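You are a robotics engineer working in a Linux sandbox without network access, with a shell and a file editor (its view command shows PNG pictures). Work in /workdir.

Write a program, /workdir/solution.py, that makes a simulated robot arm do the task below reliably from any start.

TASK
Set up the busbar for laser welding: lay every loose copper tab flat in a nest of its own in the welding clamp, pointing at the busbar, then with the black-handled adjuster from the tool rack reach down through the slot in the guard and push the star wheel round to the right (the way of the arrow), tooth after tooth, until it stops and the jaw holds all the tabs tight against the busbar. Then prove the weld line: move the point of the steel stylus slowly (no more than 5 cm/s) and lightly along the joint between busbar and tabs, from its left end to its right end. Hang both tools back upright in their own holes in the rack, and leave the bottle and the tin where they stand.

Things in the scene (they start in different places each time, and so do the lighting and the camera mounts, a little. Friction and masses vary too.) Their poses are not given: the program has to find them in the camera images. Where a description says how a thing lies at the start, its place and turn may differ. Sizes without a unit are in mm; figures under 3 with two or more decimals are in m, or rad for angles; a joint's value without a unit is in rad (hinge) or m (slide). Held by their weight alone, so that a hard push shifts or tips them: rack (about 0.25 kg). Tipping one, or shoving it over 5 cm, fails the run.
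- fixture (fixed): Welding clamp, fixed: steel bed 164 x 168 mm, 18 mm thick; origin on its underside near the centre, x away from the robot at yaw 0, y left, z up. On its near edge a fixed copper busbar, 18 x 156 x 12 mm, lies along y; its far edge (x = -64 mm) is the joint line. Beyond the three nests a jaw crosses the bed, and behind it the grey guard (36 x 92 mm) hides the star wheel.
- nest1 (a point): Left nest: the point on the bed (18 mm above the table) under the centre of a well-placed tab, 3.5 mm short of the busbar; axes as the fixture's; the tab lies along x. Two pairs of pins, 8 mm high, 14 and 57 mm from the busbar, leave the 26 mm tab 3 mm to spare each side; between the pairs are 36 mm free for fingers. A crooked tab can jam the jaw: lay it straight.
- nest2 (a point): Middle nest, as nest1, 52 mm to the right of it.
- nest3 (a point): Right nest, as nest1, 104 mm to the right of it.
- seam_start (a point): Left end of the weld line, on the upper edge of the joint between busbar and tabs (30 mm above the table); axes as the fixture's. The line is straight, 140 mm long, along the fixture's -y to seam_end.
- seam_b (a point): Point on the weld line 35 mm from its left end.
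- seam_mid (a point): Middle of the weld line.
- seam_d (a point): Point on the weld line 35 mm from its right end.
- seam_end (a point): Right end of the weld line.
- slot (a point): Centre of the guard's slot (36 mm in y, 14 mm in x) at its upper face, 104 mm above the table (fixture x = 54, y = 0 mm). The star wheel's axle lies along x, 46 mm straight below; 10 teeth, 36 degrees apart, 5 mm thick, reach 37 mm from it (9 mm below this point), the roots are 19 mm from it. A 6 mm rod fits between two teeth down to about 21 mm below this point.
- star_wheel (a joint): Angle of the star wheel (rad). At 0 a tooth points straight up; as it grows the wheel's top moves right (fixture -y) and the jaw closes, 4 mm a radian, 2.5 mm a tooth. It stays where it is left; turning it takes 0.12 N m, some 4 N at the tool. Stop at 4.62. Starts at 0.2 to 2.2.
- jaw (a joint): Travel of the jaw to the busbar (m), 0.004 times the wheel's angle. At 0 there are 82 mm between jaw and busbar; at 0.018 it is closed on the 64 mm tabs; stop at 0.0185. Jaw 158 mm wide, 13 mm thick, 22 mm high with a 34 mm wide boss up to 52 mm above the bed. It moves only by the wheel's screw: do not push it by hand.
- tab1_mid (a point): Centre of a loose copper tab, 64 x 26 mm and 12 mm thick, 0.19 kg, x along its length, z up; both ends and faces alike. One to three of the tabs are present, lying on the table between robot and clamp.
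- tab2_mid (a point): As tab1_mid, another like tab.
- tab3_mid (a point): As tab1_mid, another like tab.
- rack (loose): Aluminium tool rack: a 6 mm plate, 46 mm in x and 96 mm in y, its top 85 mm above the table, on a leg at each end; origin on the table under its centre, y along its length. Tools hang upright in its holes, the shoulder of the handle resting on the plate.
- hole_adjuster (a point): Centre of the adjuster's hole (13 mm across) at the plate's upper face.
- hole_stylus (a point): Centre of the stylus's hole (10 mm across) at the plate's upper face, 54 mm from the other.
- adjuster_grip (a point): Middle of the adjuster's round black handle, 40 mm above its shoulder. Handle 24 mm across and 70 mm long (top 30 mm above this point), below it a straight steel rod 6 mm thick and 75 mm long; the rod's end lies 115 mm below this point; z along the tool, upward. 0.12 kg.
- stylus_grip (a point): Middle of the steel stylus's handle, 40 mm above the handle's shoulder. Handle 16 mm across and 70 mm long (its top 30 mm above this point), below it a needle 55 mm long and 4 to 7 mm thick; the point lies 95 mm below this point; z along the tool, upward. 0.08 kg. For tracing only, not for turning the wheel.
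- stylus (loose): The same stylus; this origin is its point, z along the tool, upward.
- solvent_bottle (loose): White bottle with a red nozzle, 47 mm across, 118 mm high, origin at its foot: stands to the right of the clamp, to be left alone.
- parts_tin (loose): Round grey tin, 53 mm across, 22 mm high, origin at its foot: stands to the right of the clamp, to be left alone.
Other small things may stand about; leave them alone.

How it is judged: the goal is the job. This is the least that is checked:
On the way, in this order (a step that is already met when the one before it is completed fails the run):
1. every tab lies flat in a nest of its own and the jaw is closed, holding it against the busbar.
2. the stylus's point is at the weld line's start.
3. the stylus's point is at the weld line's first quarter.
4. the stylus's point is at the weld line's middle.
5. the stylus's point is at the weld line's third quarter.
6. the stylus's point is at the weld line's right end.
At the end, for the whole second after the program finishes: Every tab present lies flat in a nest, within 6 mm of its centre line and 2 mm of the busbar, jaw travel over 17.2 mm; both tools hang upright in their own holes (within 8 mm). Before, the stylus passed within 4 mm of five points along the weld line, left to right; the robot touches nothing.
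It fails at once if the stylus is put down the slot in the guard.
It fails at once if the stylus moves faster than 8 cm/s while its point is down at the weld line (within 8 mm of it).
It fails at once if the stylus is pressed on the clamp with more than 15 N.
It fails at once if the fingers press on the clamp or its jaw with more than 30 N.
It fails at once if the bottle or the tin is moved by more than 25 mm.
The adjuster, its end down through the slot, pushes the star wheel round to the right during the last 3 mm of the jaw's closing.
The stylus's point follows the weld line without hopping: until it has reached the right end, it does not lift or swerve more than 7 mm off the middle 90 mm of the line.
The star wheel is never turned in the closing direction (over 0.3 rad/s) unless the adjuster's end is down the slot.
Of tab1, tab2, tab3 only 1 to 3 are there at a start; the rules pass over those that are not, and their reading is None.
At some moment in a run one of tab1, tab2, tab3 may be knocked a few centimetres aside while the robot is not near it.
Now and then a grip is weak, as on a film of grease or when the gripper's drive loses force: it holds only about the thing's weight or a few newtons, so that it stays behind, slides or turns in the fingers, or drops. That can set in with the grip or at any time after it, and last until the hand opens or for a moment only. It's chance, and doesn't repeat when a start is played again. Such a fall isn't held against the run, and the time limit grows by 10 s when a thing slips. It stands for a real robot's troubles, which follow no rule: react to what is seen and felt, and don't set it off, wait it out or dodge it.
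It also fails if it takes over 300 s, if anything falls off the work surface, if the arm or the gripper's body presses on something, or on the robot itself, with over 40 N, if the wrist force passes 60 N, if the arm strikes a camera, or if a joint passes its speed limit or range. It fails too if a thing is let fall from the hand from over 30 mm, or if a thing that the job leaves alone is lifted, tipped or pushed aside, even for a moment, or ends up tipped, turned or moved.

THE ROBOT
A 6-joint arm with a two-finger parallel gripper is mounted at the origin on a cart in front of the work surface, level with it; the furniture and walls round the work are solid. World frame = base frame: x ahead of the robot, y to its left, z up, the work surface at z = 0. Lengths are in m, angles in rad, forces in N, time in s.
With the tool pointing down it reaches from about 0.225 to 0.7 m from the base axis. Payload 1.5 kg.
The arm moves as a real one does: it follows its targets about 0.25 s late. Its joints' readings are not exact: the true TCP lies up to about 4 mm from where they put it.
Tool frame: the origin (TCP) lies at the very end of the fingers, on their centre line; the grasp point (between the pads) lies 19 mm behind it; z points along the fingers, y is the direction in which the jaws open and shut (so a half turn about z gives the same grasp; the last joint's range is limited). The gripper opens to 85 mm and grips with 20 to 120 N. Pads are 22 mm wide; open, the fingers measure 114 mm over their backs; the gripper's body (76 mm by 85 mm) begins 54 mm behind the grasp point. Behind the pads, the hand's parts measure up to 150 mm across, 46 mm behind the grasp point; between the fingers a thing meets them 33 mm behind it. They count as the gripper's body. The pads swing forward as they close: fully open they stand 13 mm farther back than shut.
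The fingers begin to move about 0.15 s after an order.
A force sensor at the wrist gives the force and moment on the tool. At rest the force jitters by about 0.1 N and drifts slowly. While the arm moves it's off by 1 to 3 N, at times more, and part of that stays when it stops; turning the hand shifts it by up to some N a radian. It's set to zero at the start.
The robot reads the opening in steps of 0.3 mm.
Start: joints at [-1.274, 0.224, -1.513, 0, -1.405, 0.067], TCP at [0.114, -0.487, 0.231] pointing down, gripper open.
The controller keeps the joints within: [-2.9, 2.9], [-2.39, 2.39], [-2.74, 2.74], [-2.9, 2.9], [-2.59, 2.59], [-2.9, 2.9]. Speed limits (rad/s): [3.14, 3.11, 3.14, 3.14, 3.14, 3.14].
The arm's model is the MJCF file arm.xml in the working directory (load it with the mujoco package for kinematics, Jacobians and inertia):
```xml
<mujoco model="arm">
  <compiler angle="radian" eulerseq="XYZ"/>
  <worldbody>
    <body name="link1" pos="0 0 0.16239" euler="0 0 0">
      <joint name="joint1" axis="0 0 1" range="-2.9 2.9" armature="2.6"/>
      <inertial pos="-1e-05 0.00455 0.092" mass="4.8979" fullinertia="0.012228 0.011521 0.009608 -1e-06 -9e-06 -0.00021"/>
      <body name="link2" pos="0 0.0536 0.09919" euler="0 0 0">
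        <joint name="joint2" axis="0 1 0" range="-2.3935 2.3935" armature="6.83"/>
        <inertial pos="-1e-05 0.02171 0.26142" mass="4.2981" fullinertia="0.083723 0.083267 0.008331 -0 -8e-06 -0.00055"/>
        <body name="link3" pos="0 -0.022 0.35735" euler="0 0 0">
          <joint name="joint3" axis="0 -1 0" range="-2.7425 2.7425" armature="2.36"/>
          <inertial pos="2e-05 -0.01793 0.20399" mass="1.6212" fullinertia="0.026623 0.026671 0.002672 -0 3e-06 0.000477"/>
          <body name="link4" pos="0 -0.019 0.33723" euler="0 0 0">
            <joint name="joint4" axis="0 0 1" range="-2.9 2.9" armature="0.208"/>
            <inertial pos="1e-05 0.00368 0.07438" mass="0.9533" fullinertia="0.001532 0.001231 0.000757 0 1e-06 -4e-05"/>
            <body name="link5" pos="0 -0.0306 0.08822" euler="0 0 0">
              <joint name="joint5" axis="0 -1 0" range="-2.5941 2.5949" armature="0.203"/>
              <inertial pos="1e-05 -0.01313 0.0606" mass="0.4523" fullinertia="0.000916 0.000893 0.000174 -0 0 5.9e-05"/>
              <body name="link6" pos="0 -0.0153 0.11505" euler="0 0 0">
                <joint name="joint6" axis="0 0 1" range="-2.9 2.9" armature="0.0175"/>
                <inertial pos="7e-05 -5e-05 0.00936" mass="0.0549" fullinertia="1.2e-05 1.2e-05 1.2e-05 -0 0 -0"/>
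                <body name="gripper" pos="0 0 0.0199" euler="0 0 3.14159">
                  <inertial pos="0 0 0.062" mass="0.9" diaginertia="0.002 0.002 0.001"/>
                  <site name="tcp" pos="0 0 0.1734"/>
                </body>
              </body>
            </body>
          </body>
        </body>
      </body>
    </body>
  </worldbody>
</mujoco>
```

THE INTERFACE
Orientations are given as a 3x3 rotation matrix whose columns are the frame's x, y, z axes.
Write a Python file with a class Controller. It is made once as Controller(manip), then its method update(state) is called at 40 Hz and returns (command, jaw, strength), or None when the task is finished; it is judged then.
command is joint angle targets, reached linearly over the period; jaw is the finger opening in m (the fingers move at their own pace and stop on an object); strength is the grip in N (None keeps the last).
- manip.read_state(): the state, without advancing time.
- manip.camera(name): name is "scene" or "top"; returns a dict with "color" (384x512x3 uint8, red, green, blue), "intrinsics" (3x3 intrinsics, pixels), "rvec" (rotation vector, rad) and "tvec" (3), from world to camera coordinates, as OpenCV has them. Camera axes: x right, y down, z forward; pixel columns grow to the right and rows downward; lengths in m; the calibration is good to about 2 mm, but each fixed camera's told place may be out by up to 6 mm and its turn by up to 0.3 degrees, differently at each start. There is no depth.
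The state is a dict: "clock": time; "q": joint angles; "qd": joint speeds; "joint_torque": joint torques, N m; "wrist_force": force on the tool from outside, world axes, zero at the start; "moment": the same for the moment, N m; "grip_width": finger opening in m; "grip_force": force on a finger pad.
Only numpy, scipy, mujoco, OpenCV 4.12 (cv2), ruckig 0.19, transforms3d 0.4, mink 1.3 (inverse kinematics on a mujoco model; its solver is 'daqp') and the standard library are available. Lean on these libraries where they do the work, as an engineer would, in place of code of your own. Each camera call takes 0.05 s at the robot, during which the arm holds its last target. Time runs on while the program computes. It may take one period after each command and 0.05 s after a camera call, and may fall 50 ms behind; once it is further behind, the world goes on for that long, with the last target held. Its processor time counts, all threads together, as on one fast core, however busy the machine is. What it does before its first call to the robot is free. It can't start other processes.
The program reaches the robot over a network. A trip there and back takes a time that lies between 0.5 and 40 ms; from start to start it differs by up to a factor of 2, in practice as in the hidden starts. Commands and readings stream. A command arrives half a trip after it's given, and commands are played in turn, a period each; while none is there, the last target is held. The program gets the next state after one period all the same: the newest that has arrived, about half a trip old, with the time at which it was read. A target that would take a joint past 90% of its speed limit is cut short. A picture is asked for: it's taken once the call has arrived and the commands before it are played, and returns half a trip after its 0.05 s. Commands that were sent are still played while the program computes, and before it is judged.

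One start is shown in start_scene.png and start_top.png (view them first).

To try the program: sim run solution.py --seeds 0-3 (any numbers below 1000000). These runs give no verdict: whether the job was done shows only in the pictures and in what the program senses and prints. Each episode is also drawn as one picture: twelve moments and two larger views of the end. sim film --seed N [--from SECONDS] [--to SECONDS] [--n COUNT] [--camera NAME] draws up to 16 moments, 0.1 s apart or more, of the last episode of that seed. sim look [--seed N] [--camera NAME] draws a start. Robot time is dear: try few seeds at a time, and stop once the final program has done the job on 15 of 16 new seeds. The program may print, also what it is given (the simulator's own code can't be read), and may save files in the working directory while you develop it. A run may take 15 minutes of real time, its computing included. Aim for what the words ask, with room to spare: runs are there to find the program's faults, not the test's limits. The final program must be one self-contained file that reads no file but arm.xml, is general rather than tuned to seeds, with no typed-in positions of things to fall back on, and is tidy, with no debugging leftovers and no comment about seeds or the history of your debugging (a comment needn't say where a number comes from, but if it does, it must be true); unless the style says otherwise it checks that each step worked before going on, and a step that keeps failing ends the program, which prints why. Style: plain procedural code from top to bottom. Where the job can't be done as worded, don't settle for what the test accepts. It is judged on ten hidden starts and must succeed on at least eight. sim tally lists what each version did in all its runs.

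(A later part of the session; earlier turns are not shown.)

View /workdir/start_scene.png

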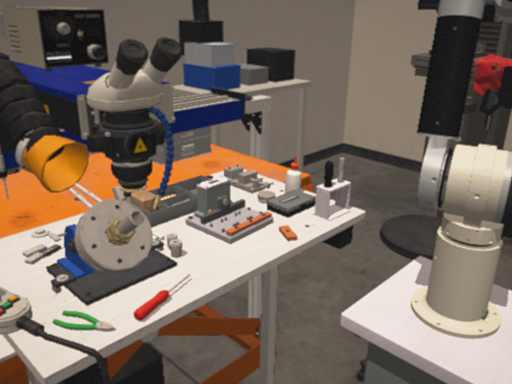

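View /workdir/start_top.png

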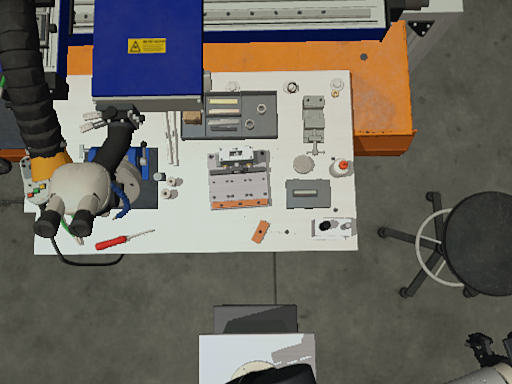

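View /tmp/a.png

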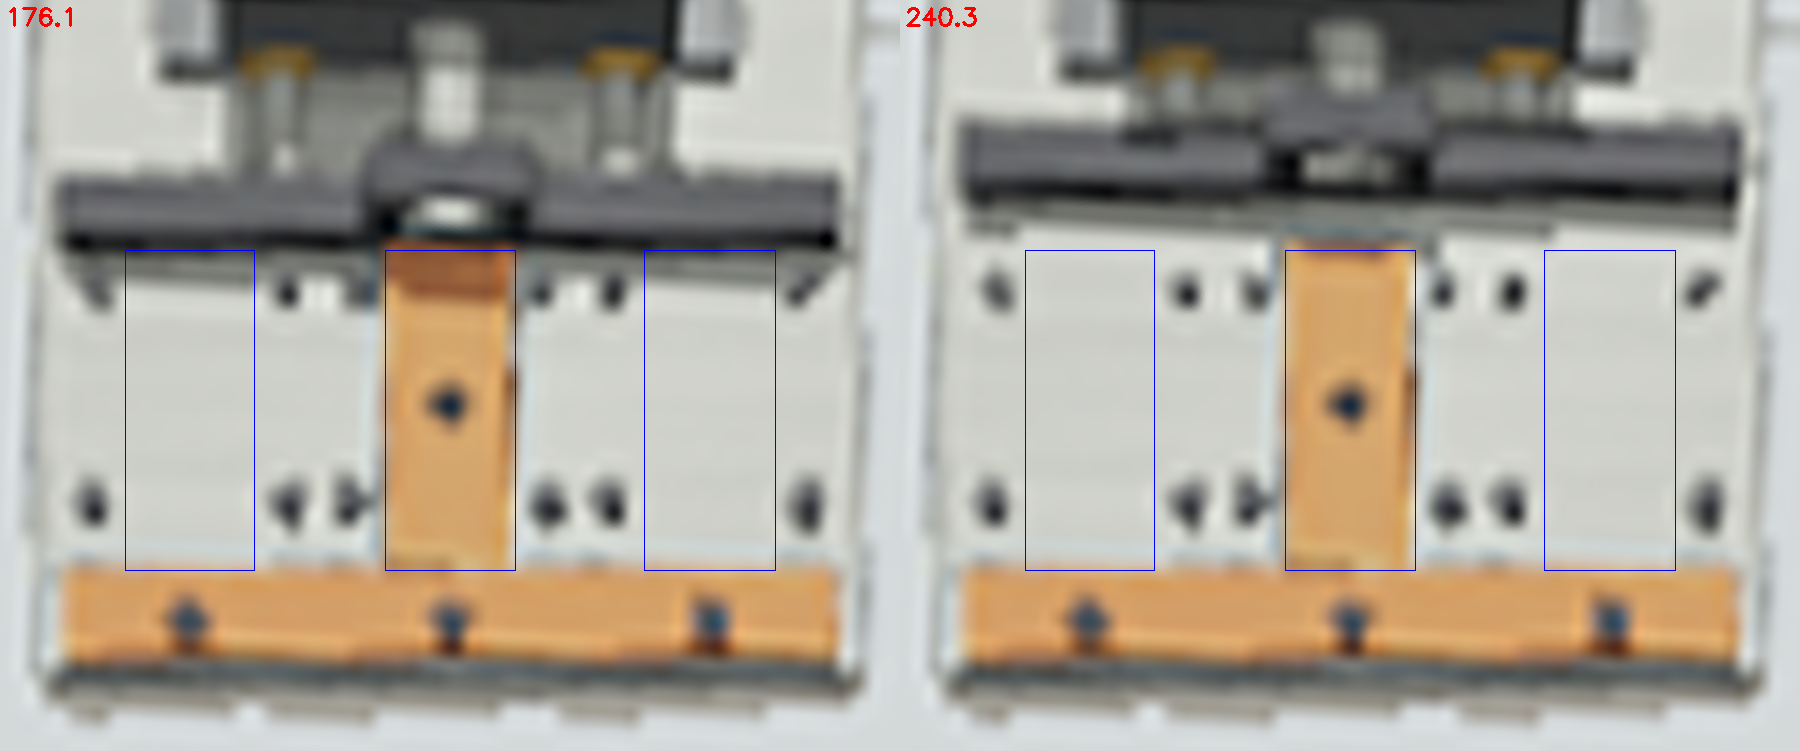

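```bash
cd /workdir && wc -l solution.py && sed -n 1,480p solution.py
```

```bash
cd /workdir && sed -n '481,$p' solution.py; cat dev/ed.py; cat dev/wrap.py
```

```text
1005 solution.py
"""Set up a busbar for laser welding: nest the tabs, close the clamp, trace the weld line.

The job is the generator `job` at the bottom; every `yield` in this file is one control period.
Positions are kept in the world as the top camera sees it. `bot.world`, found by touching the
clamp, takes them to the arm's own coordinates. A hand pose is (x, y, z, yaw, pitch, roll);
pitch turns the hand about the axis along which the fingers shut.
"""
from collections import deque
from itertools import product
from types import SimpleNamespace

import cv2
import mink
import mujoco
import numpy as np
import ruckig
from scipy.ndimage import gaussian_filter, map_coordinates, maximum_filter
from scipy.optimize import least_squares, minimize
from scipy.spatial.transform import Rotation

DT = 0.025
UP = np.array([0.0, 0.0, 1.0])
PARK = np.array([0.26, 0.03, 0.17, 0, 0, 0])    # leaves both cameras a clear view
LOW_Z, HIGH_Z = 0.062, 0.175                    # the hand clears busbar and jaw; rack and tools too
PAD_HALF_WIDTH = 0.011
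# Kept free of the wrist: the bench's fixed laser head and its eyepieces (centre, half size).
LASER_HEAD = [((0.55, 0.385, 0.25), (0.1, 0.1, 0.25)), ((0.42, 0.385, 0.46), (0.035, 0.075, 0.045))]

# The clamp, in its own frame.
BED_Z, BUSBAR_Z, GUARD_Z = 0.018, 0.030, 0.104
BUSBAR_FRONT, BUSBAR_HALF, SEAM_X, SEAM_HALF = -0.082, 0.078, -0.064, 0.070
GUARD_FRONT, GUARD_HALF, SLOT_X = 0.036, 0.046, 0.054
NEST_X, NEST_YS = -0.0285, (0.0, -0.052, 0.052)
PINS = [(x, y + side * 0.019) for x in (-0.050, -0.007) for y in NEST_YS for side in (-1, 1)]
DARK_SPOTS = np.array(
    [(x, y, 0.022) for x, y in PINS]
    + [(-0.0745, y, 0.031) for y in NEST_YS]
    + [(0.068, y, 0.022) for y in (-0.0735, 0.0735)]
    + [(x, y, GUARD_Z) for x in (0.0415, 0.068) for y in (-0.04, 0.04)])   # pins and screw heads

TAB_LENGTH, TAB_WIDTH, TAB_THICK = 0.064, 0.026, 0.012
TAB_OPENING, TAB_GRIP_Z = 0.042, 0.003

PLATE_Z, HANDLE_TOP, HOLE_SPACING = 0.085, 0.155, 0.054
TOOL_GRIP_Z = 0.111                             # height of the fingertips on a racked tool
TOOL_OPENING = 0.048
SEARCH = [(0, 0), (0, 1), (0, -1), (1, 0), (-1, 0), (0, 2), (0, -2), (1, 1), (1, -1), (-1, 1), (-1, -1)]
TIP_CARRY_Z = HANDLE_TOP + 0.015                # a carried tool's tip clears the other tool


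class Failure(Exception):
    """A step that keeps failing; it ends the program."""


class Setback(Exception):
    """A step that went wrong and may be tried again."""


def say(bot, text):
    print(f"{bot.state['clock']:6.1f} s  {text}")


# ---------------------------------------------------------------- geometry

def rot2(angle):
    return np.array([[np.cos(angle), -np.sin(angle)], [np.sin(angle), np.cos(angle)]])


def to_world(frame, points):
    """Points given in a frame (x, y, yaw) that stands on the table, in the world."""
    points = np.array(points, float)
    points[..., :2] = points[..., :2] @ rot2(frame[2]).T + frame[:2]
    return points


def to_frame(frame, points):
    points = np.array(points, float)
    points[..., :2] = (points[..., :2] - frame[:2]) @ rot2(frame[2])
    return points


def axis(frame, x, y):
    return np.r_[rot2(frame[2]) @ [x, y], 0.0]


def fold(angle):
    """The same line's angle between -90 and 90 degrees."""
    return (angle + np.pi / 2) % np.pi - np.pi / 2


def hand_matrix(pose):
    return Rotation.from_euler("ZYX", [pose[3], pose[4], np.pi + pose[5]]).as_matrix()


def box_distance(points, centre, half):
    """Signed distance of points from a box along the axes."""
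    over = np.abs(points - centre) - half
    return np.linalg.norm(np.maximum(over, 0), axis=-1) + np.minimum(over.max(-1), 0)


# ---------------------------------------------------------------- cameras

def picture(bot, name):
    cam = dict(bot.manip.camera(name))
    cam["R"] = cv2.Rodrigues(np.asarray(cam["rvec"], float))[0]
    cam["eye"] = -cam["R"].T @ cam["tvec"]
    red, green, blue = cam["color"].astype(np.float32).transpose(2, 0, 1)
    cam["grey"] = (red + green + blue) / 3
    warmth = (red - blue) / (red + blue + 20)
    cam["white"] = np.percentile(cam["grey"], 90)
    warmth -= np.median(warmth[cam["grey"] >= cam["white"]])
    cam["copper"] = np.where(green - blue > 0.15 * (red - blue), warmth, 0)
    return cam


def project(cam, points):
    p = (points @ cam["R"].T + cam["tvec"]) @ cam["intrinsics"].T
    return p[..., :2] / p[..., 2:]


def unproject(cam, pixels, z):
    """Where the rays through these pixels cross the level z."""
    pixels = np.concatenate([pixels, np.ones(pixels.shape[:-1] + (1,))], -1)
    rays = pixels @ np.linalg.inv(cam["intrinsics"]).T @ cam["R"]
    return (cam["eye"] + rays * (z - cam["eye"][2]) / rays[..., 2:])[..., :2]


def sample(image, pixels, order=1):
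    return map_coordinates(image, [pixels[..., 1], pixels[..., 0]], order=order, mode="nearest")


def window(centre, radius):
    """The pixels of a square about each centre."""
    steps = np.arange(-radius, radius + 1)
    return np.round(centre)[..., None, :] + np.stack(np.meshgrid(steps, steps), -1).reshape(-1, 2)


def plan_view(cam, layer, z):
    """The arm's reach on the level z, resampled at 2 mm, and the place of each sample."""
    x, y = np.meshgrid(np.arange(0.25, 0.72, 0.002), np.arange(-0.4, 0.4, 0.002), indexing="ij")
    points = np.stack([x, y, np.full_like(x, z)], -1)
    return sample(cam[layer], project(cam, points)), points[..., :2]


def polish(cost, start, steps):
    """Minimise a cost near a start; returns the place and the cost there."""
    simplex = np.vstack([np.zeros(len(start)), np.eye(len(start))])
    best = minimize(lambda u: cost(start + u * steps), simplex[0], method="Nelder-Mead",
                    options=dict(initial_simplex=simplex, xatol=0.05, fatol=np.inf))
    return start + best.x * steps, best.fun


def find_clamp(cam):
    """The clamp's frame, from the busbar and then the pins and screws, and the busbar's colour."""
    copper, xy = plan_view(cam, "copper", 0.025)
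    count, labels = cv2.connectedComponents((copper > 0.13).astype(np.uint8))
    spots = gaussian_filter(cam["grey"], 0.9) - gaussian_filter(cam["grey"], 2.5)
    found = []
    for label in range(1, count):
        blob = labels == label
        if blob.sum() < 400:
            continue
        spread, axes = np.linalg.eigh(np.cov(xy[blob].T))
        width, length = np.sqrt(12 * spread)
        if 0.14 < length < 0.175 and width < 0.03:
            yaw = fold(np.arctan2(axes[1, 0], axes[0, 0]))
            start = np.r_[xy[blob].mean(0) - rot2(yaw) @ [(BUSBAR_FRONT + SEAM_X) / 2, 0], yaw]
            frame, cost = polish(lambda f: sample(spots, project(cam, to_world(f, DARK_SPOTS))).mean(),
                                 start, np.array([0.001, 0.001, 0.01]))
            found.append((cost, frame, np.median(copper[blob])))
    if not found:
        raise Failure("the clamp's busbar is not in the top picture")
    return min(found, key=lambda f: f[0])[1:]


def on_bed(bot, xy):
    return box_distance(to_frame(bot.clamp, xy), [-0.002, 0], [0.082, 0.084]) < 0


def on_busbar(bot, cam, pixels):
    local = to_frame(bot.clamp, unproject(cam, pixels, 0.026))
    return box_distance(local, [(BUSBAR_FRONT + SEAM_X) / 2, 0], [0.009, 0.078]) < 0.0025


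def fit_tab(bot, cam, start, floor):
    """The frame of the tab that lies near `start` on the level `floor`."""
    pixels = window(project(cam, np.r_[start[:2], floor]), 16)
    pixels = pixels[~on_busbar(bot, cam, pixels)]
    xy = unproject(cam, pixels, floor + TAB_THICK / 2)
    half = np.array([TAB_LENGTH, TAB_WIDTH]) / 2
    near = box_distance(to_frame(start, xy), 0, half) < 0.007
    seen = np.clip(sample(cam["copper"], pixels[near]) / bot.copper, 0, 1)

    def misfit(frame):
        return np.clip(0.5 - box_distance(to_frame(frame, xy[near]), 0, half) / 0.004, 0, 1) - seen

    return least_squares(misfit, start, x_scale=[0.001, 0.001, 0.03], xtol=1e-4).x


def find_tabs(bot, cam):
    """Every tab in the top picture: its frame, the level it lies on, and its nest or None."""
    copper, xy = plan_view(cam, "copper", 0.006)
    pixels = project(cam, np.dstack([xy, np.full(copper.shape, 0.006)]))
    cover = np.clip(copper / bot.copper, 0, 1).astype(np.float32)
    cover[on_busbar(bot, cam, pixels)] = 0
    cover[cv2.morphologyEx(cover, cv2.MORPH_OPEN, np.ones((40, 40))) > 0.5] = 0    # orange furniture
    half = np.array([TAB_LENGTH, TAB_WIDTH]) / 2
    grid = window(np.zeros(2), 20)[:, ::-1].reshape(41, 41, 2) * 0.002
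    yaws = np.radians(np.arange(-90, 90, 10))
    kernels = []
    for yaw in yaws:
        distance = box_distance(grid @ rot2(yaw), 0, half)
        inside, rim = distance < -0.001, (distance > 0.002) & (distance < 0.006)
        kernels.append((inside / inside.sum() - 0.7 * rim / rim.sum()).astype(np.float32))
    scores = np.array([cv2.filter2D(cover, -1, kernel) for kernel in kernels])
    tabs = []
    while scores.max() > 0.62 and len(tabs) < 3:
        k, i, j = np.unravel_index(scores.argmax(), scores.shape)
        floor = BED_Z if on_bed(bot, xy[i, j]) else 0.0
        frame = fit_tab(bot, cam, np.r_[unproject(cam, pixels[i, j], floor + 0.006), yaws[k]], floor)
        scores[:, box_distance(to_frame(np.r_[xy[i, j], yaws[k]], xy), 0, half) < 0.008] = 0
        middle = window(project(cam, np.r_[frame[:2], floor + TAB_THICK]), 3)
        hole = np.clip(0.8 - sample(cam["copper"], middle) / bot.copper, 0, 1)
        hole *= sample(cam["grey"], middle) < 0.85 * np.median(sample(cam["grey"], middle))
        if hole.sum() < 1:
            continue
        if floor:                               # the busbar and the jaw blur the ends of a tab on the bed
            centre = unproject(cam, hole @ middle / hole.sum(), floor + TAB_THICK)
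            frame[:2] = to_world(frame, [to_frame(frame, centre)[0], 0])
        x, y = to_frame(bot.clamp, frame[:2])
        straight = abs(fold(frame[2] - bot.clamp[2])) < np.radians(2.5)
        nests = [n for n in NEST_YS if straight and abs(y - n) < 0.004 and -0.0055 < x - NEST_X < 0.008]
        tabs.append(SimpleNamespace(frame=frame, floor=floor, nest=nests[0] if nests else None))
    return tabs


def handle_match(cam, centres, tool):
    """Correlation of the picture with the tool's upright handle, standing at each of the centres."""
    centres = np.atleast_2d(centres)
    pixels = window(project(cam, np.c_[centres, np.full(len(centres), 0.12)]), 9)
    top = unproject(cam, pixels, tool.seen_top) - centres[:, None]
    down = unproject(cam, pixels, PLATE_Z) - centres[:, None] - top
    along = np.clip(-(top * down).sum(-1) / (down * down).sum(-1), 0, 1)
    off_axis = np.linalg.norm(top + along[..., None] * down, axis=-1)

    def within(radius, distance):
        return np.clip(0.5 + (radius - distance) / 0.003, 0, 1)

    model = tool.shine * within(tool.radius - 0.0012, np.linalg.norm(top, axis=-1))
    model -= within(tool.radius, off_axis)
    weight = within(tool.radius + 0.005, off_axis)
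    weight /= weight.sum(1, keepdims=True)
    seen = sample(cam["grey"], pixels)
    seen = seen - (weight * seen).sum(1, keepdims=True)
    model -= (weight * model).sum(1, keepdims=True)
    variance = (weight * model ** 2).sum(1) * ((weight * seen ** 2).sum(1) + 100)
    return (weight * seen * model).sum(1) / np.sqrt(variance)


def fit_handle(cam, start, tool):
    place, cost = polish(lambda p: -handle_match(cam, p, tool)[0], start, 0.001)
    return place, -cost


def find_rack(bot, cam):
    """Set the rack's frame and the tools' holes, from the pair of handles on the bright plate."""
    grey, xy = plan_view(cam, "grey", 0.12)
    ring = cv2.circle(np.zeros((23, 23), np.float32), (11, 11), 10, 1, 2)
    core = cv2.dilate(grey, cv2.getStructuringElement(cv2.MORPH_ELLIPSE, (9, 9)))
    contrast = cv2.filter2D(grey, -1, ring / ring.sum()) - core
    peaks = contrast == maximum_filter(contrast, 15)
    starts = xy[peaks][np.argsort(-contrast[peaks])[:4]]
    angles = np.radians(np.arange(0, 360, 2))
    circle = HOLE_SPACING * np.c_[np.cos(angles), np.sin(angles)]
    pairs = []
    for start in starts:
        black, black_match = fit_handle(cam, start, bot.adjuster)
        if black_match < 0.7:
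            continue
        matches = handle_match(cam, black + circle, bot.stylus)
        for peak in np.nonzero((matches == maximum_filter(matches, 11, mode="wrap")) & (matches > 0.35))[0]:
            steel, steel_match = fit_handle(cam, black + circle[peak], bot.stylus)
            misplaced = abs(np.linalg.norm(steel - black) - HOLE_SPACING) / 0.01
            pairs.append((black_match + steel_match - misplaced, black, steel))
    if not pairs:
        raise Failure("the two tools are not to be seen in the rack")
    _, black, steel = max(pairs, key=lambda pair: pair[0])
    bot.adjuster.hole, bot.stylus.hole = black, steel
    bot.rack = np.r_[(black + steel) / 2, fold(np.arctan2(*(black - steel)[::-1]) - np.pi / 2)]


def register_scene(bot, cam):
    """The pixel shift that makes the scene camera agree with the top camera about the busbar."""
    corners = [(x, y, z) for x in (BUSBAR_FRONT, SEAM_X) for y in (-BUSBAR_HALF, BUSBAR_HALF)
               for z in (BED_Z, BUSBAR_Z)]
    outline = project(cam, to_world(bot.clamp, corners))
    hull = cv2.convexHull(outline.astype(np.float32))
    pixels = window(outline.mean(0), 36)
    depth = np.array([cv2.pointPolygonTest(hull, tuple(pixel), True) for pixel in pixels])
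    pixels, depth = pixels[depth > -3], depth[depth > -3]
    model = np.clip(0.5 + depth / 1.5, 0, 1)
    model -= model.mean()
    copper = np.clip(cam["copper"], 0, 0.3)

    def cost(shift, order=1):
        return -sample(copper, pixels + shift, order) @ model

    return polish(lambda shift: cost(shift, 3), min(window(np.zeros(2), 8), key=cost), 0.5)[0]


def find_showplace(bot, cam):
    """A point over the bench where a grey rod stands out against a colourful background."""
    colour = np.clip(np.ptp(cam["color"], axis=2) / 80, 0, 1)
    points = np.array(list(product(np.arange(0.44, 0.6, 0.01), np.arange(-0.05, 0.131, 0.01),
                                   np.arange(0.155, 0.2, 0.005))))
    around = np.array(list(product((-0.02, 0, 0.02), (0,), np.arange(-0.035, 0.036, 0.005))))
    return points[sample(colour, project(cam, points[:, None] + around) + bot.scene_shift).mean(1).argmax()]


def see_held_tool(bot, tool, cam):
    """The held tool's tip in the hand's frame and its tilt, from what has changed in the scene picture."""
    change = np.linalg.norm(cam["color"].astype(np.float32) - bot.backdrop["color"], axis=2)
    change = np.clip(change / 70, 0, 1)
    tilt, aside, along = np.meshgrid(np.radians(np.arange(-45, 45.1, 1.5)), np.arange(-0.009, 0.0091, 0.001),
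                                     np.arange(0.03, 0.18, 0.001), indexing="ij")
    matrix = hand_matrix(bot.pose)

    def local(off_axis):
        """Points along each possible line of the tool, which turns about the middle of the pads."""
        x = (aside + off_axis) * np.cos(tilt) + along * np.sin(tilt)
        return np.stack([x, 0 * x, along * np.cos(tilt) - (aside + off_axis) * np.sin(tilt) - 0.019], -1)

    def seen(off_axis):
        return sample(change, project(cam, bot.tcp + local(off_axis) @ matrix.T) + bot.scene_shift)

    ridge = seen(0.0) - np.maximum(seen(-0.008), seen(0.008))
    total = np.cumsum(ridge, axis=-1)
    rod, beyond = 45, 12                        # samples on the rod and past its tip
    on_rod = (total[..., rod:-beyond] - total[..., :-rod - beyond]) / rod
    near_tip = (total[..., rod:-beyond] - total[..., rod - beyond:-2 * beyond]) / beyond
    past_tip = (total[..., rod + beyond:] - total[..., rod:-beyond]) / beyond
    score = on_rod + near_tip - np.abs(past_tip)
    i, j, k = np.unravel_index(score.argmax(), score.shape)
    return local(0.0)[i, j, k + rod], tilt[i, j, k], score.max()


# ---------------------------------------------------------------- moving and feeling

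def measured_pose(bot):
    bot.data.qpos[:] = bot.state["q"]
    mujoco.mj_kinematics(bot.model, bot.data)
    site = bot.data.site("tcp")
    place = to_frame(bot.world, site.xpos - UP * bot.table_z)
    return np.r_[place, np.arctan2(site.xmat[3], site.xmat[0]) - bot.world[2], 0.0, 0.0]


def reach(bot, arm, pose, iterations):
    """Bring a configuration of the arm to a hand pose."""
    place = to_world(bot.world, pose[:3]) + UP * bot.table_z
    matrix = hand_matrix(pose + [0, 0, 0, bot.world[2], 0, 0])
    bot.task.set_target(mink.SE3.from_rotation_and_translation(mink.SO3.from_matrix(matrix), place))
    for _ in range(iterations):
        velocity = mink.solve_ik(arm, [bot.task], 1.0, "daqp", damping=1e-9)
        arm.integrate_inplace(velocity / max(1.0, np.abs(velocity).max() / 0.5), 1.0)


def tick(bot, pose):
    """Command a hand pose for one period. While a tool is watched, a failing grip or a bump interrupts."""
    bot.pose = np.array(pose, float)
    reach(bot, bot.arm, bot.pose, 2)
    yield bot.arm.q.copy(), bot.jaw, bot.strength
    bot.tcp = measured_pose(bot)[:3]
    bot.forces.append(np.array(bot.state["wrist_force"]))
    tool = bot.watched
    if tool:
        weak = not holds(bot, 2 * tool.radius) or bot.state["grip_force"] < 0.7 * tool.strength
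        if weak or np.linalg.norm(force(bot, 2) - bot.unloaded) > tool.bump:
            bot.watched = None
            raise Setback(f"the grip on the {tool.name} is failing" if weak else f"the {tool.name} hit something")


def force(bot, periods=1):
    return np.mean(list(bot.forces)[-periods:], axis=0)


def wait(bot, seconds):
    for _ in range(round(seconds / DT)):
        yield from tick(bot, bot.pose)


def settle(bot, tolerance=0.001):
    for _ in range(round(1.2 / DT)):
        yield from tick(bot, bot.pose)
        if np.linalg.norm(bot.tcp - bot.pose[:3]) < tolerance and np.abs(bot.state["qd"]).max() < 0.03:
            break


def shifted(pose, shift):
    return pose + np.r_[shift, 0, 0, 0]


def at_height(pose, z):
    return np.r_[pose[:2], z, pose[3:]]


def clamp_pose(bot, x, y, z, turn=0.0):
    return np.r_[to_world(bot.clamp, [x, y, z]), bot.clamp[2] + turn, 0, 0]


def path(start, goal, speed):
    """The poses of a straight, jerk-limited move, one a period."""
    change = goal - start
    length = max(np.linalg.norm(change[:3]), 0.2 * abs(change[3]), 0.4 * np.abs(change[4:]).max(), 1e-6)
    limits = ruckig.InputParameter(1)
    limits.current_position, limits.target_position = [0.0], [length]
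    limits.max_velocity, limits.max_acceleration, limits.max_jerk = [speed], [0.9], [9.0]
    profile = ruckig.Trajectory(1)
    ruckig.Ruckig(1).calculate(limits, profile)
    times = np.minimum(np.arange(DT, profile.duration + DT, DT), profile.duration)
    return [start + change * profile.at_time(t)[0][0] / length for t in times]


def move(bot, goal, speed=0.35):
    for pose in path(bot.pose, goal, speed):
        yield from tick(bot, pose)


def travel(bot, goal, height, speed=0.35):
    """Up to at least this height, across, and down to the goal."""
    height = max(height, goal[2])
    if bot.pose[2] < height - 0.001:
        yield from move(bot, at_height(bot.pose, height), speed)
        yield from wait(bot, 0.125)
    yield from move(bot, at_height(goal, height), speed)
    if goal[2] < height:
        yield from wait(bot, 0.125)
        yield from move(bot, goal, min(speed, 0.25))


def feel(bot, direction, distance, speed, threshold=2.0):
    """Move until something resists. Returns how far the hand got until then, or None if nothing did."""
    yield from settle(bot)
    yield from wait(bot, 0.1)
    rest, start = force(bot, 5), bot.pose
    goal = shifted(start, direction * distance)
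    bot.peak = 0.0
    for pose in path(start, goal, speed) + [goal] * 14:
        yield from tick(bot, pose)
        bot.peak = max(bot.peak, (rest - force(bot, 1 if threshold >= 1.5 else 3)) @ direction)
        if bot.peak > threshold:
            reached = (bot.tcp - start[:3]) @ direction
            yield from tick(bot, shifted(start, direction * (reached - 0.0003)))
            return reached
    return None


def probe(bot, expected, direction, margin, speed, height, what, threshold=2.0):
    """Touch a face of the clamp at about the expected hand pose. Returns how much farther on it lies."""
    yield from travel(bot, shifted(expected, -direction * margin), height)
    reached = yield from feel(bot, direction, 2 * margin, speed, threshold)
    yield from move(bot, shifted(bot.pose, -direction * 0.004), 0.04)
    if reached is None:
        raise Setback(f"{what} was not felt where it should be")
    return reached - margin


def set_jaw(bot, opening, speed=0.06):
    """Ramp the fingers to an opening and wait until they stand."""
    start = bot.state["grip_width"]
    for bot.jaw in np.linspace(start, opening, int(abs(opening - start) / speed / DT) + 2)[1:]:
        yield from tick(bot, bot.pose)
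    yield from wait(bot, 0.2)
    for _ in range(10):
        before = bot.state["grip_width"]
        yield from wait(bot, 0.1)
        if abs(bot.state["grip_width"] - before) < 0.0005:
            break


def holds(bot, width):
```

```text
    return abs(bot.state["grip_width"] - width) < 0.005


def safe_height(bot, pose):
    """How high the empty hand must be to come to this pose or leave it."""
    return HIGH_Z if np.linalg.norm(pose[:2] - bot.rack[:2]) < 0.17 else LOW_Z


def look(bot):
    """Get out of the way and take the top picture."""
    yield from move(bot, at_height(bot.pose, max(bot.pose[2], safe_height(bot, bot.pose))))
    yield from move(bot, PARK, 0.4)
    yield from settle(bot, 0.01)
    return picture(bot, "top")


# ---------------------------------------------------------------- calibration

def calibrate(bot):
    """Touch the clamp with the ends and edges of the shut pads, to tie the arm's coordinates to the camera's."""
    ahead, left = axis(bot.clamp, 1, 0), axis(bot.clamp, 0, 1)
    front, first, second = BUSBAR_FRONT - PAD_HALF_WIDTH, -0.065, 0.02
    bot.jaw = 0.0
    dz = -(yield from probe(bot, clamp_pose(bot, BUSBAR_FRONT + 0.005, -0.026, BUSBAR_Z), -UP, 0.008, 0.005,
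                            bot.pose[2], "the busbar's top"))
    side, over = BUSBAR_Z + dz - 0.006, BUSBAR_Z + dz + 0.012
    dx = yield from probe(bot, clamp_pose(bot, front, first, side), ahead, 0.019, 0.009,
                          over, "the busbar's front")
    more = yield from probe(bot, clamp_pose(bot, front + dx, second, side), ahead, 0.006, 0.006,
                            over, "the busbar's front")
    turn = more / (first - second)
    dx += turn * first
    flank = clamp_pose(bot, SLOT_X + dx, -GUARD_HALF - PAD_HALF_WIDTH, GUARD_Z + dz - 0.006, np.pi / 2)
    dy = yield from probe(bot, flank, left, 0.019, 0.009, GUARD_Z + dz + 0.012, "the guard's side")
    yield from move(bot, at_height(bot.pose, HIGH_Z))

    felt = to_world(bot.clamp, [dx, dy - turn * SLOT_X])
    bot.world, bot.table_z = np.r_[felt - rot2(turn) @ bot.clamp[:2], turn], dz
    bot.pose = np.r_[to_frame(bot.world, bot.pose[:3] - UP * dz), bot.pose[3] - turn, 0, 0]
    say(bot, f"arm and camera differ by {np.round(np.array([dx, dy, dz]) * 1000, 1)} mm"
             f" and {np.degrees(turn):.2f} degrees")


# ---------------------------------------------------------------- tabs

def hand_outline(opening):
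    """Points on the hand's outside, in the tool frame."""
    tip = opening / 2
    sections = [(0.0, 0.011, tip + 0.0145), (0.036, 0.012, tip + 0.016), (0.05, 0.015, tip + 0.03),
                (0.062, 0.018, tip + 0.033), (0.10, 0.019, 0.069)]      # height, half sizes in x and y
    heights = np.arange(0, 0.12, 0.006)
    wide, long = (np.interp(heights, *np.array(sections)[:, [0, k]].T) for k in (1, 2))
    fingers = [(sx * w, sy * (l - inward), -h) for h, w, l in zip(heights, wide, long)
               for sx in (-1, -0.5, 0, 0.5, 1) for sy in (-1, 1) for inward in (0, 0.007, 0.014, 0.021)]
    body = [(0.040 * np.cos(a), 0.044 * np.sin(a), -h)
            for a in np.arange(0, 2 * np.pi, np.pi / 10) for h in (0.073, 0.085, 0.1, 0.13)]
    return np.array(fingers + body)


def clearance(bot, pose, outline, others):
    """The least distance from the hand to the clamp, the rack, the tools and the other tabs."""
    points = pose[:3] + outline @ hand_matrix(pose).T
    blocks = [(bot.clamp, (-0.002, 0), (0.083, 0.084), BED_Z),          # frame, centre, half size, top
              (bot.clamp, (-0.073, 0), (0.009, BUSBAR_HALF), BUSBAR_Z),
              (bot.clamp, (0.02, 0), (0.011, 0.079), 0.040),
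              (bot.clamp, (0.02, 0), (0.011, 0.017), 0.070),
              (bot.clamp, (SLOT_X, 0), (0.018, GUARD_HALF), GUARD_Z),
              (bot.rack, (0, 0), (0.025, 0.048), PLATE_Z),
              (bot.rack, (0, 0), (0.012, 0.039), HANDLE_TOP)]
    blocks += [(t.frame, (0, 0), (TAB_LENGTH / 2, TAB_WIDTH / 2), t.floor + TAB_THICK) for t in others]
    if on_bed(bot, pose[:2]):
        blocks += [(bot.clamp, pin, (0.0035, 0.0035), BED_Z + 0.008) for pin in PINS]
    return min(box_distance(to_frame(frame, points), [*centre, -1], [*half, top + 1]).min()
               for frame, centre, half, top in blocks)


def wrist_room(bot, pose):
    """The least distance from the wrist's motor, which sticks out to the left, to the laser head."""
    if pose[1] < 0.05:
        return np.inf
    angles = np.arange(0, 2 * np.pi, np.pi / 6)
    motor = np.array([(0.033 * np.cos(a), y, 0.033 * np.sin(a)) for a in angles for y in (0, 0.05, 0.098)])
    arm, room = mink.Configuration(bot.model, bot.arm.q), np.inf
    for z in (LOW_Z, pose[2]):
        reach(bot, arm, at_height(pose, z), 7)
        if arm.q[4] > -0.3:                     # too near the straight wrist, where joint 4 swings about
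            return -1.0
        link = arm.data.body("link5")
        points = link.xpos + motor @ link.xmat.reshape(3, 3).T
        room = min([room] + [box_distance(points, *box).min() for box in LASER_HEAD])
    return room


def clutter(bot, cam, pose, opening):
    """The share of the ground under the open fingers that looks like neither bare table nor copper."""
    under = [(x, side * (opening / 2 + y), 0.015) for x in np.linspace(-0.016, 0.016, 9)
             for y in np.linspace(0.002, 0.022, 6) for side in (-1, 1)]
    pixels = project(cam, to_world(np.r_[pose[:2], pose[3]], under))
    return np.mean((sample(cam["grey"], pixels) < 0.75 * cam["white"]) & (sample(cam["copper"], pixels) < 0.1))


def plan_grasp(bot, cam, tab, others):
    """The best grasp: upright across the tab's middle if there is room, else one to move it clear with."""
    enough, grasps = 0.002 if tab.floor else 0.006, []
    for width, opening, turn in ((TAB_WIDTH, TAB_OPENING, 0.0), (TAB_LENGTH, 0.078, np.pi / 2)):
        outline = hand_outline(opening)
        drawn_back = 0.006 if turn else 0.0     # wide open pads stand behind the TCP
        yaw = fold(tab.frame[2] + turn - bot.clamp[2]) + bot.clamp[2]
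        for pitch, along, rise in product((0.0, -0.2, 0.2, -0.4, 0.4), (0.0,) if turn else (0.0, -0.016, 0.016),
                                          (0.0, 0.007, 0.012) if tab.floor else (0.0,)):
            z = tab.floor + TAB_GRIP_Z + rise + 0.7 * abs(pitch) * PAD_HALF_WIDTH
            pose = np.r_[to_world(tab.frame, [along, 0, z]), yaw, pitch, 0]
            plain = not (turn or pitch or along or rise)
            room = min(clearance(bot, at_height(pose, z + 0.002), outline, others), wrist_room(bot, pose), enough)
            merit = room - enough + 0.003 * plain - 0.002 * abs(pitch) - 0.03 * abs(along) - 0.05 * rise
            cluttered = 0 if tab.floor else clutter(bot, cam, pose, opening)
            pose[2] -= drawn_back
            blocked = sum(np.abs(pose - earlier)[:4].max() < 0.01 for earlier in bot.blocked)
            merit -= 0.01 * blocked + (0 if plain else 0.02 * cluttered)
            grasps.append(SimpleNamespace(tab=tab, pose=pose, opening=opening, width=width, plain=plain,
                                          merit=merit, wary=cluttered > 0.2 or not plain))
            if plain and room == enough and not blocked:
                return grasps[-1]
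    return max(grasps, key=lambda grasp: grasp.merit)


def free_spot(bot, cam, tab, others):
    """A place on the bare table, near the tab, where it could be grasped with room to spare."""
    footprint = window(np.zeros(2), 4) / 4 * [TAB_LENGTH / 2 + 0.006, TAB_WIDTH / 2 + 0.015]
    outline = hand_outline(0.055)
    spots = []
    for step in window(np.zeros(2), 8) * 0.025:
        frame = tab.frame + np.r_[step, 0]
        points = to_world(frame, footprint)
        if on_bed(bot, points).any() or to_frame(bot.clamp, frame[:2])[0] > -0.05:
            continue
        own = box_distance(to_frame(tab.frame, points), 0, [TAB_LENGTH / 2, TAB_WIDTH / 2]) < 0.005
        pixels = project(cam, np.c_[points, np.zeros(len(points))])
        bare = (sample(cam["grey"], pixels) > 0.55 * cam["white"]) & (sample(cam["copper"], pixels) < bot.copper / 2)
        if (bare | own).mean() > 0.98:
            pose = np.r_[frame[:2], TAB_GRIP_Z, fold(frame[2]), 0, 0]
            room = min(clearance(bot, pose, outline, others), wrist_room(bot, pose))
            spots.append((min(room, 0.015) - 0.05 * np.linalg.norm(step), frame[:2]))
    if not spots:
        raise Failure("there is no free place to put a tab down")
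    return max(spots, key=lambda spot: spot[0])[1]


def lift_tab(bot, grasp):
    bot.jaw, bot.strength = grasp.opening, 20 if grasp.tab.floor else 30
    approach = 0.04 if grasp.wary else 0.014
    yield from travel(bot, shifted(grasp.pose, UP * approach), safe_height(bot, grasp.pose))
    reached = yield from feel(bot, -UP, approach, 0.01 if grasp.tab.floor else 0.014, 3.0)
    if reached is not None:
        if reached < approach - 0.004:
            bot.blocked.append(grasp.pose)
            raise Setback("the fingers came down on something beside the tab")
        yield from move(bot, shifted(bot.pose, UP * 0.003), 0.04)
    yield from set_jaw(bot, grasp.width - 0.01, 0.08)
    if not holds(bot, grasp.width):
        raise Setback("the tab is not between the fingers")
    yield from move(bot, shifted(bot.pose, UP * 0.012), 0.04)
    yield from wait(bot, 0.2)
    if not holds(bot, grasp.width) or bot.state["grip_force"] < 0.7 * bot.strength:
        raise Setback("the grip on the tab is failing")


def lower_tab(bot, grasp, goal, height):
    """Carry the tab over a hand pose and feel it down. Returns how far above that pose it came to rest."""
    yield from travel(bot, shifted(goal, UP * 0.016), height, 0.25)
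    if not holds(bot, grasp.width):
        raise Setback("the tab has slipped from the fingers")
    reached = yield from feel(bot, -UP, 0.025, 0.01)
    if reached is None:
        raise Setback("the tab was not felt to touch down")
    return 0.016 - reached


def move_tab(bot, cam, grasp, others):
    """Take a tab to a free nest or, if it is not held fit for that or does not go in, to the bare table."""
    yield from lift_tab(bot, grasp)
    if grasp.plain:
        taken = [to_frame(bot.clamp, tab.frame[:2])[1] for tab in others if tab.floor]
        nest = max(NEST_YS, key=lambda y: min([0.04] + [abs(y - other) for other in taken]))
        if not grasp.tab.floor:                 # turn the tab only when clear of the rack and the laser head
            yield from travel(bot, np.r_[to_world(bot.clamp, [-0.09, 0, LOW_Z]), bot.pose[3:]], LOW_Z)
        for dx, dy in ((0, 0), (0.003, 0), (0.001, 0.0025), (0.001, -0.0025)):
            goal = clamp_pose(bot, NEST_X + dx, nest + dy, BED_Z + TAB_GRIP_Z)
            if (yield from lower_tab(bot, grasp, goal, goal[2] + 0.016 if dx else LOW_Z)) < 0.005:
                bot.filled.add(nest)
                return
            say(bot, "the tab does not go down into its nest")
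    spot = free_spot(bot, cam, grasp.tab, others)
    goal = shifted(grasp.pose, np.r_[spot - grasp.tab.frame[:2], -grasp.tab.floor])
    yield from lower_tab(bot, grasp, goal, LOW_Z)


def seat_tabs(bot):
    """Lay loose tabs in free nests until all of them were felt to go down and are seen to lie there."""
    for _ in range(10):
        cam = yield from look(bot)
        tabs = find_tabs(bot, cam)
        bot.tab_count = max(bot.tab_count, len(tabs))
        bot.filled &= {tab.nest for tab in tabs}
        loose = [tab for tab in tabs if tab.nest not in bot.filled]
        say(bot, f"{len(tabs) - len(loose)} of {bot.tab_count} tabs seated")
        if len(tabs) == bot.tab_count and not loose:
            return
        if not loose:
            raise Failure("a tab is out of sight")
        grasps = [plan_grasp(bot, cam, tab, [other for other in tabs if other is not tab]) for tab in loose]
        grasp = max(grasps, key=lambda g: (g.tab.floor, g.merit, g.pose[1]))
        if grasp.merit < -0.012:
            raise Failure("there is no room for the hand at a loose tab")
        try:
            yield from move_tab(bot, cam, grasp, [tab for tab in tabs if tab is not grasp.tab])
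        except Setback as setback:
            say(bot, setback)
        yield from set_jaw(bot, grasp.opening, 0.08)
        yield from move(bot, shifted(bot.pose, UP * 0.012), 0.06)
    raise Failure("the tabs could not be seated in their nests")


# ---------------------------------------------------------------- holding tools

def tool_pose(tool, point, yaw, pitch=0.0, roll=0.0):
    """The hand pose that puts the held tool's tip at a point, the tool upright or leaning."""
    pose = np.r_[point, yaw, tool.tilt + pitch, roll]
    return shifted(pose, -hand_matrix(pose) @ tool.tip)


def tip_pose(bot, tool, x, y, z, pitch=0.0, roll=0.0):
    return tool_pose(tool, to_world(bot.clamp, [x, y, z]), bot.clamp[2], pitch, roll)


def rack_pose(bot, tool, z):
    """The tool's tip at this height on its hole's axis, the fingers shutting across the rack."""
    return tool_pose(tool, np.r_[tool.hole, z], bot.rack[2] + np.pi / 2)


def grip_tool(bot, tool):
    tool.tip, tool.tilt = np.array([0.0, 0.0, TOOL_GRIP_Z - PLATE_Z + tool.length]), 0.0
    pose = rack_pose(bot, tool, PLATE_Z - tool.length)
    bot.jaw, bot.strength = TOOL_OPENING, tool.strength
    yield from travel(bot, at_height(pose, HIGH_Z), HIGH_Z)
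    yield from wait(bot, 0.15)
    yield from move(bot, pose, 0.08)
    yield from settle(bot)
    bot.unloaded = force(bot, 3)
    yield from set_jaw(bot, 2 * tool.radius - 0.01)
    yield from move(bot, shifted(bot.pose, UP * 0.004), 0.05)   # closing pads press the tool on the plate
    yield from wait(bot, 0.3)


def draw_tool(bot, tool):
    """Lift a tool straight out of its hole. Returns whether it came; if not, it is hung back."""
    yield from grip_tool(bot, tool)
    bot.watched = tool
    try:
        yield from move(bot, rack_pose(bot, tool, PLATE_Z), 0.05)
        yield from move(bot, rack_pose(bot, tool, TIP_CARRY_Z), 0.2)
    except Setback as setback:
        say(bot, setback)
        yield from wait(bot, 0.2)
        above = rack_pose(bot, tool, PLATE_Z + 0.008)
        if holds(bot, 2 * tool.radius) and bot.pose[2] > above[2]:
            yield from move(bot, above, 0.1)
        yield from release_tool(bot, tool)
        return False
    bot.watched = None
    return True


def inspect_tool(bot, tool):
    """Show the held tool to the scene camera. Returns whether it still sits in the hand as believed."""
    point = find_showplace(bot, bot.backdrop)
    view = point - bot.backdrop["eye"]
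    pose = tool_pose(tool, point, np.arctan2(view[1], view[0]) + np.pi / 2)
    yield from move(bot, at_height(bot.pose, rack_pose(bot, tool, TIP_CARRY_Z)[2]))
    if np.linalg.norm(bot.pose[:2] - tool.hole) < 0.02:     # a tool that has slid down must miss the other one
        yield from move(bot, shifted(bot.pose, axis(bot.rack, 0.04, 0)))
    yield from move(bot, pose)
    yield from settle(bot, 0.002)
    tip, tilt, score = see_held_tool(bot, tool, picture(bot, "scene"))
    tip += tool.unseen * np.array([np.sin(tilt), 0, np.cos(tilt)])
    if score < 0.6 or np.all(np.abs(tip - tool.tip) < [0.007, 0.007, 0.0055]):
        return True
    say(bot, f"the {tool.name}'s tip has moved {np.round((tip - tool.tip) * 1000)} mm in the hand")
    tool.tip, tool.tilt = tip, tilt
    return False


def release_tool(bot, tool):
    """With the tool's tip in its hole, lower it until the shoulder rests on the plate, and let go."""
    seat, centre = rack_pose(bot, tool, PLATE_Z - tool.length)[2], bot.pose
    for a, b in SEARCH[:5]:                     # the needle's thicker part may catch on the hole's rim
        if not holds(bot, 2 * tool.radius):
            break
        if a or b:
            yield from move(bot, at_height(shifted(centre, axis(bot.rack, a, b) * 0.002), bot.pose[2] + 0.003), 0.03)
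        if (yield from feel(bot, -UP, max(bot.pose[2] - seat - 0.007, 0), 0.025, 3.0)) is None:
            yield from feel(bot, -UP, 0.012, 0.008)
        if bot.pose[2] < seat + 0.012:
            break
    yield from set_jaw(bot, TOOL_OPENING)
    yield from move(bot, at_height(bot.pose, max(HIGH_Z, bot.pose[2])), 0.1)


def hang_tool(bot, tool):
    """Feel for the tool's hole, starting where the tool came out, and hang it there."""
    above = rack_pose(bot, tool, PLATE_Z + 0.008)
    yield from travel(bot, above, rack_pose(bot, tool, TIP_CARRY_Z)[2], 0.25)
    for a, b in SEARCH:
        yield from move(bot, shifted(above, axis(bot.rack, a, b) * 0.004), 0.05)
        if (yield from feel(bot, -UP, 0.016, 0.01, 1.0)) is None:
            yield from release_tool(bot, tool)
            return
        say(bot, f"the {tool.name}'s tip is on the plate, beside its hole")
        yield from move(bot, at_height(bot.pose, above[2]), 0.05)
    raise Failure(f"the {tool.name}'s hole was not found")


def check_rack(bot, cam):
    """Make sure that both tools hang upright where they should, and note just where."""
    for tool in (bot.adjuster, bot.stylus):
        place, match = fit_handle(cam, tool.hole, tool)
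        if match < 0.45 or np.linalg.norm(place - tool.hole) > 0.01:
            raise Failure(f"the {tool.name} is not hanging in the rack")
        tool.hole = place


def use_tool(bot, tool, work):
    """Take a tool, do the work with it and hang it back. Returns the top picture afterwards.

    After a setback the tool goes back to the rack too, which stands it upright for a fresh grip.
    """
    for _ in range(5):
        bot.backdrop, done = picture(bot, "scene"), False
        if (yield from draw_tool(bot, tool)):
            try:
                if (yield from inspect_tool(bot, tool)):
                    bot.watched = tool
                    yield from work(bot, tool)
                    done = True
            except Setback as setback:
                say(bot, setback)
                bot.watched = None
                yield from move(bot, shifted(bot.pose, UP * 0.02), 0.04)
            bot.watched = None
            if holds(bot, 2 * tool.radius):
                yield from inspect_tool(bot, tool)
            if holds(bot, 2 * tool.radius):
                yield from hang_tool(bot, tool)
            else:
                say(bot, f"the {tool.name} has dropped")
                yield from move(bot, at_height(bot.pose, max(HIGH_Z, bot.pose[2])))
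        cam = yield from look(bot)
        check_rack(bot, cam)
        if done:
            return cam
    raise Failure(f"the work with the {tool.name} keeps failing")


# ---------------------------------------------------------------- closing the jaw

def push_wheel(bot, tool, sense, strokes):
    """Push the star wheel a tooth a stroke, to the right for sense 1. Returns whether it has stopped."""
    ahead, forward = axis(bot.clamp, 1, 0), axis(bot.clamp, 0, -sense)
    dx = yield from probe(bot, tip_pose(bot, tool, GUARD_FRONT - 0.003, -0.03, GUARD_Z - 0.012), ahead, 0.009,
                          0.007, tip_pose(bot, tool, 0, 0, GUARD_Z + 0.02)[2], "the guard's front", 1.2)
    dz = -(yield from probe(bot, tip_pose(bot, tool, SLOT_X + dx, -0.03, GUARD_Z), -UP, 0.008, 0.007,
                            tip_pose(bot, tool, 0, 0, GUARD_Z + 0.01)[2], "the guard's top"))

    def in_slot(y, depth):
        return tip_pose(bot, tool, SLOT_X + dx, sense * y, GUARD_Z + dz - depth)

    entry, end, clear, deep = 0.0115, -0.0125, 0.004, 0.018
    yield from settle(bot, 0.002)
    yield from move(bot, in_slot(entry, -0.004), 0.1)
    if (yield from feel(bot, -UP, 0.004 + clear, 0.01)) is not None:
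        raise Setback("the adjuster does not go into the slot")
    for stroke in range(strokes):
        for y in (entry, 0.0):                  # where a tooth stands under the entry, the middle is a gap
            yield from move(bot, in_slot(y, clear), 0.08)
            if (yield from feel(bot, -UP, deep - clear, 0.02 if stroke else 0.009, 3.0)) is None:
                break
            yield from move(bot, in_slot(y, clear), 0.05)
        else:
            raise Setback("the adjuster finds no gap between the teeth")
        stopped = (yield from feel(bot, forward, y - end, 0.022, 11.0)) is not None
        if bot.peak < 2.0 and stroke:
            raise Setback("the adjuster met no tooth")
        yield from move(bot, shifted(bot.pose, -forward * 0.003), 0.05)
        yield from move(bot, at_height(bot.pose, in_slot(0, clear)[2]), 0.06)
        if stopped:
            say(bot, f"the wheel has stopped, in stroke {stroke + 1}")
            break
    yield from move(bot, shifted(bot.pose, UP * 0.012), 0.06)
    return stopped


def close_jaw(bot, tool):
    if not (yield from push_wheel(bot, tool, 1, 9)):
        raise Setback("the wheel does not come to a stop")


def open_jaw(bot, tool):
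    yield from push_wheel(bot, tool, -1, 4)


def clamp_tabs(bot):
    """Seat the tabs and close the jaw, until the camera shows every tab up against the busbar."""
    for attempt in range(2):
        if attempt:
            yield from use_tool(bot, bot.adjuster, open_jaw)
        yield from seat_tabs(bot)
        cam = yield from use_tool(bot, bot.adjuster, close_jaw)
        gaps = {tab.nest: to_frame(bot.clamp, tab.frame[:2])[0] - TAB_LENGTH / 2 - SEAM_X
                for tab in find_tabs(bot, cam)}
        bot.filled = {nest for nest in bot.filled if gaps.get(nest, np.inf) < 0.002}
        say(bot, f"{len(bot.filled)} of {bot.tab_count} tabs tight against the busbar,"
                 f" gaps {np.round(1000 * np.array(list(gaps.values())), 1)} mm")
        if len(bot.filled) == bot.tab_count:
            return
    raise Failure("the jaw does not hold the tabs against the busbar")


# ---------------------------------------------------------------- proving the weld line

def trace_seam(bot, tool):
    """Draw the stylus's point along the joint, left to right, with a light touch.

    A joint that reverses sticks for a moment, enough to drive the point into the copper. So the
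    stylus pitches over steadily as it goes, which keeps shoulder and elbow turning one way, and it
    lands while already moving. It also leans to the right, to keep the wrist off the laser head.
    """
    ahead, right = axis(bot.clamp, 1, 0), axis(bot.clamp, 0, -1)
    outward = np.sign(to_world(bot.clamp, [SEAM_X, 0, 0]) @ right)
    run_in, run_out, speed, press, lean = 0.03, 0.004, 0.02, 2.0, 0.2

    def point(x, y, z):
        return tip_pose(bot, tool, x, y, z, -outward * 0.07 * y / SEAM_HALF, lean)

    front = tip_pose(bot, tool, BUSBAR_FRONT - 0.002, SEAM_HALF - 0.004, BUSBAR_Z - 0.006, 0.0, lean)
    yield from move(bot, shifted(front, UP * 0.07 - ahead * 0.011))
    dx = yield from probe(bot, front, ahead, 0.011, 0.006, bot.pose[2], "the busbar's front", 1.0)
    tool.tip[0] -= dx
    tool.hole = tool.hole - axis(bot.rack, 0, np.clip(dx, -0.003, 0.003))[:2]   # where the point came from
    yield from move(bot, point(BUSBAR_FRONT - 0.007, SEAM_HALF - 0.004, BUSBAR_Z + 0.006), 0.05)
    if (yield from feel(bot, ahead, 0.015, 0.02)) is not None:
        raise Setback("the stylus reaches lower than it should")
    reached = yield from feel(bot, -UP, 0.011, 0.003, 1.2)
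    if reached is None:
        raise Setback("the busbar's top was not felt where it should be")
    top = BUSBAR_Z + 0.006 - reached - 0.00015

    def on_line(y, lift):
        return point(SEAM_X - 0.0005, y, top + lift)

    yield from move(bot, shifted(bot.pose, UP * 0.005), 0.03)
    yield from wait(bot, 0.3)
    yield from move(bot, shifted(bot.pose, -right * 0.02), 0.04)
    yield from move(bot, on_line(SEAM_HALF + run_in, 0.002), 0.04)
    yield from settle(bot)
    yield from wait(bot, 0.2)
    rest, lift, pressed = force(bot, 8), 0.0, []
    for y in np.arange(SEAM_HALF + run_in, -SEAM_HALF - run_out, -speed * DT):
        hover = 0.002 * np.clip((y - SEAM_HALF - 0.004) / (run_in - 0.004), 0, 1)
        if y < SEAM_HALF - 0.002:
            bot.watched = None                  # on the line the busbar carries the point: see it through
            pressed.append((force(bot, 2) - rest)[2])
            lift = np.clip(lift + (pressed[-1] - press) * 0.00008 * DT, -0.0008, 0.002)
        yield from tick(bot, on_line(y, hover + lift))
    yield from wait(bot, 0.15)
    yield from move(bot, shifted(bot.pose, UP * 0.014), 0.03)
    yield from move(bot, shifted(bot.pose, UP * 0.01), 0.05)
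    say(bot, f"weld line traced with {np.median(pressed):.1f} N, at most {max(pressed):.1f} N")
    if np.median(pressed) < 0.3:
        raise Setback("the stylus's point did not touch the weld line")


# ---------------------------------------------------------------- the job

def job(bot):
    cam = picture(bot, "top")
    bot.clamp, bot.copper = find_clamp(cam)
    bot.scene_shift = register_scene(bot, picture(bot, "scene"))
    find_rack(bot, cam)
    bot.tab_count = max(len(find_tabs(bot, cam)), 1)
    yield from calibrate(bot)
    yield from clamp_tabs(bot)
    yield from use_tool(bot, bot.stylus, trace_seam)
    say(bot, "done; both tools hang in the rack")


def make_bot(manip):
    model = mujoco.MjModel.from_xml_path("arm.xml")
    bot = SimpleNamespace(
        manip=manip, model=model, data=mujoco.MjData(model), arm=mink.Configuration(model),
        task=mink.FrameTask("tcp", "site", position_cost=1.0, orientation_cost=0.3),
        world=np.zeros(3), table_z=0.0, forces=deque(maxlen=40), jaw=0.085, strength=60,
        watched=None, filled=set(), blocked=[],
        adjuster=SimpleNamespace(name="adjuster", radius=0.012, length=0.075, strength=100, bump=35,
                                 shine=0.15, seen_top=0.151, unseen=-0.0015),
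        stylus=SimpleNamespace(name="stylus", radius=0.008, length=0.055, strength=70, bump=8,
                               shine=1.0, seen_top=HANDLE_TOP, unseen=0.003))
    bot.state = manip.read_state()
    bot.arm.update(np.array(bot.state["q"]))
    bot.pose = measured_pose(bot)
    return bot


class Controller:
    def __init__(self, manip):
        cv2.setNumThreads(1)
        self.bot = make_bot(manip)
        self.steps = job(self.bot)

    def update(self, state):
        self.bot.state = state
        try:
            return next(self.steps, None)
        except (Failure, Setback) as reason:
            say(self.bot, f"giving up: {reason}")
            return None
s=open('solution.py').read()
def rep(a,b):
    global s
    assert s.count(a)==1,(s.count(a),a)
    s=s.replace(a,b)
def repfn(name,new):
    global s
    i=s.index('def '+name+'(');j=s.index('\n\n\n',i);s=s[:i]+new.strip('\n')+s[j:]
def save(): open('solution.py','w').write(s)

# ---- development logging
import pickle as _p, time as _t, sys as _s
_LOG=[];_PICS=[];_TXT=[]
_picture=picture
def picture(bot,name):
    c=_picture(bot,name);_PICS.append((bot.state['clock'],name,bot.pose.copy(),getattr(bot,'tcp',None),{k:c[k] for k in ('color','rvec','tvec','intrinsics')}));return c
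_Base=Controller
class Controller(_Base):
    def update(s,st):
        b=s.bot
        try: r=super().update(st)
        except Exception:
            import traceback;traceback.print_exc(file=_s.stdout);r=None
        _LOG.append(np.r_[st['clock'],b.pose[:3],getattr(b,'tcp',b.pose[:3]),st['wrist_force'],st['moment'],st['grip_width'],st['grip_force'],b.pose[3:5],b.jaw,b.arm.q,st["q"],st["joint_torque"]])
        if r is None or len(_LOG)%2000==0:
            fn='/workdir/data/r%03d_%03d.pkl'%(b.clamp[0]*1e4%1000,b.clamp[1]*1e4%1000)
            _p.dump((np.array(_LOG),_PICS,dict(clamp=b.clamp,rack=b.rack,copper=b.copper,adj=b.adjuster.hole,sty=b.stylus.hole,shift=b.scene_shift)),open(fn,'wb'))
            if r is None: print(fn)
        return r

_ft=find_tabs
def find_tabs(bot,cam):
    tabs=_ft(bot,cam)
    say(bot,'   '+str([(np.round(to_frame(bot.clamp, t.frame[:2]) * 1000, 1).tolist(), round(float(np.degrees(fold(t.frame[2] - bot.clamp[2]))), 1)) for t in tabs]))
    return tabs

_sh=see_held_tool
def see_held_tool(bot,tool,cam):
    r=_sh(bot,tool,cam);say(bot,f"   inspect {np.round((r[0]-tool.tip)*1e3,1)} tilt {np.degrees(r[1]):.0f} score {r[2]:.2f}");return r
_fh=fit_handle
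def fit_handle(cam,start,tool):
    r=_fh(cam,start,tool)
    if len(_LOG)>10: print('            handle',np.round((r[0]-start)*1e3,1),round(r[1],2))
    return r
```

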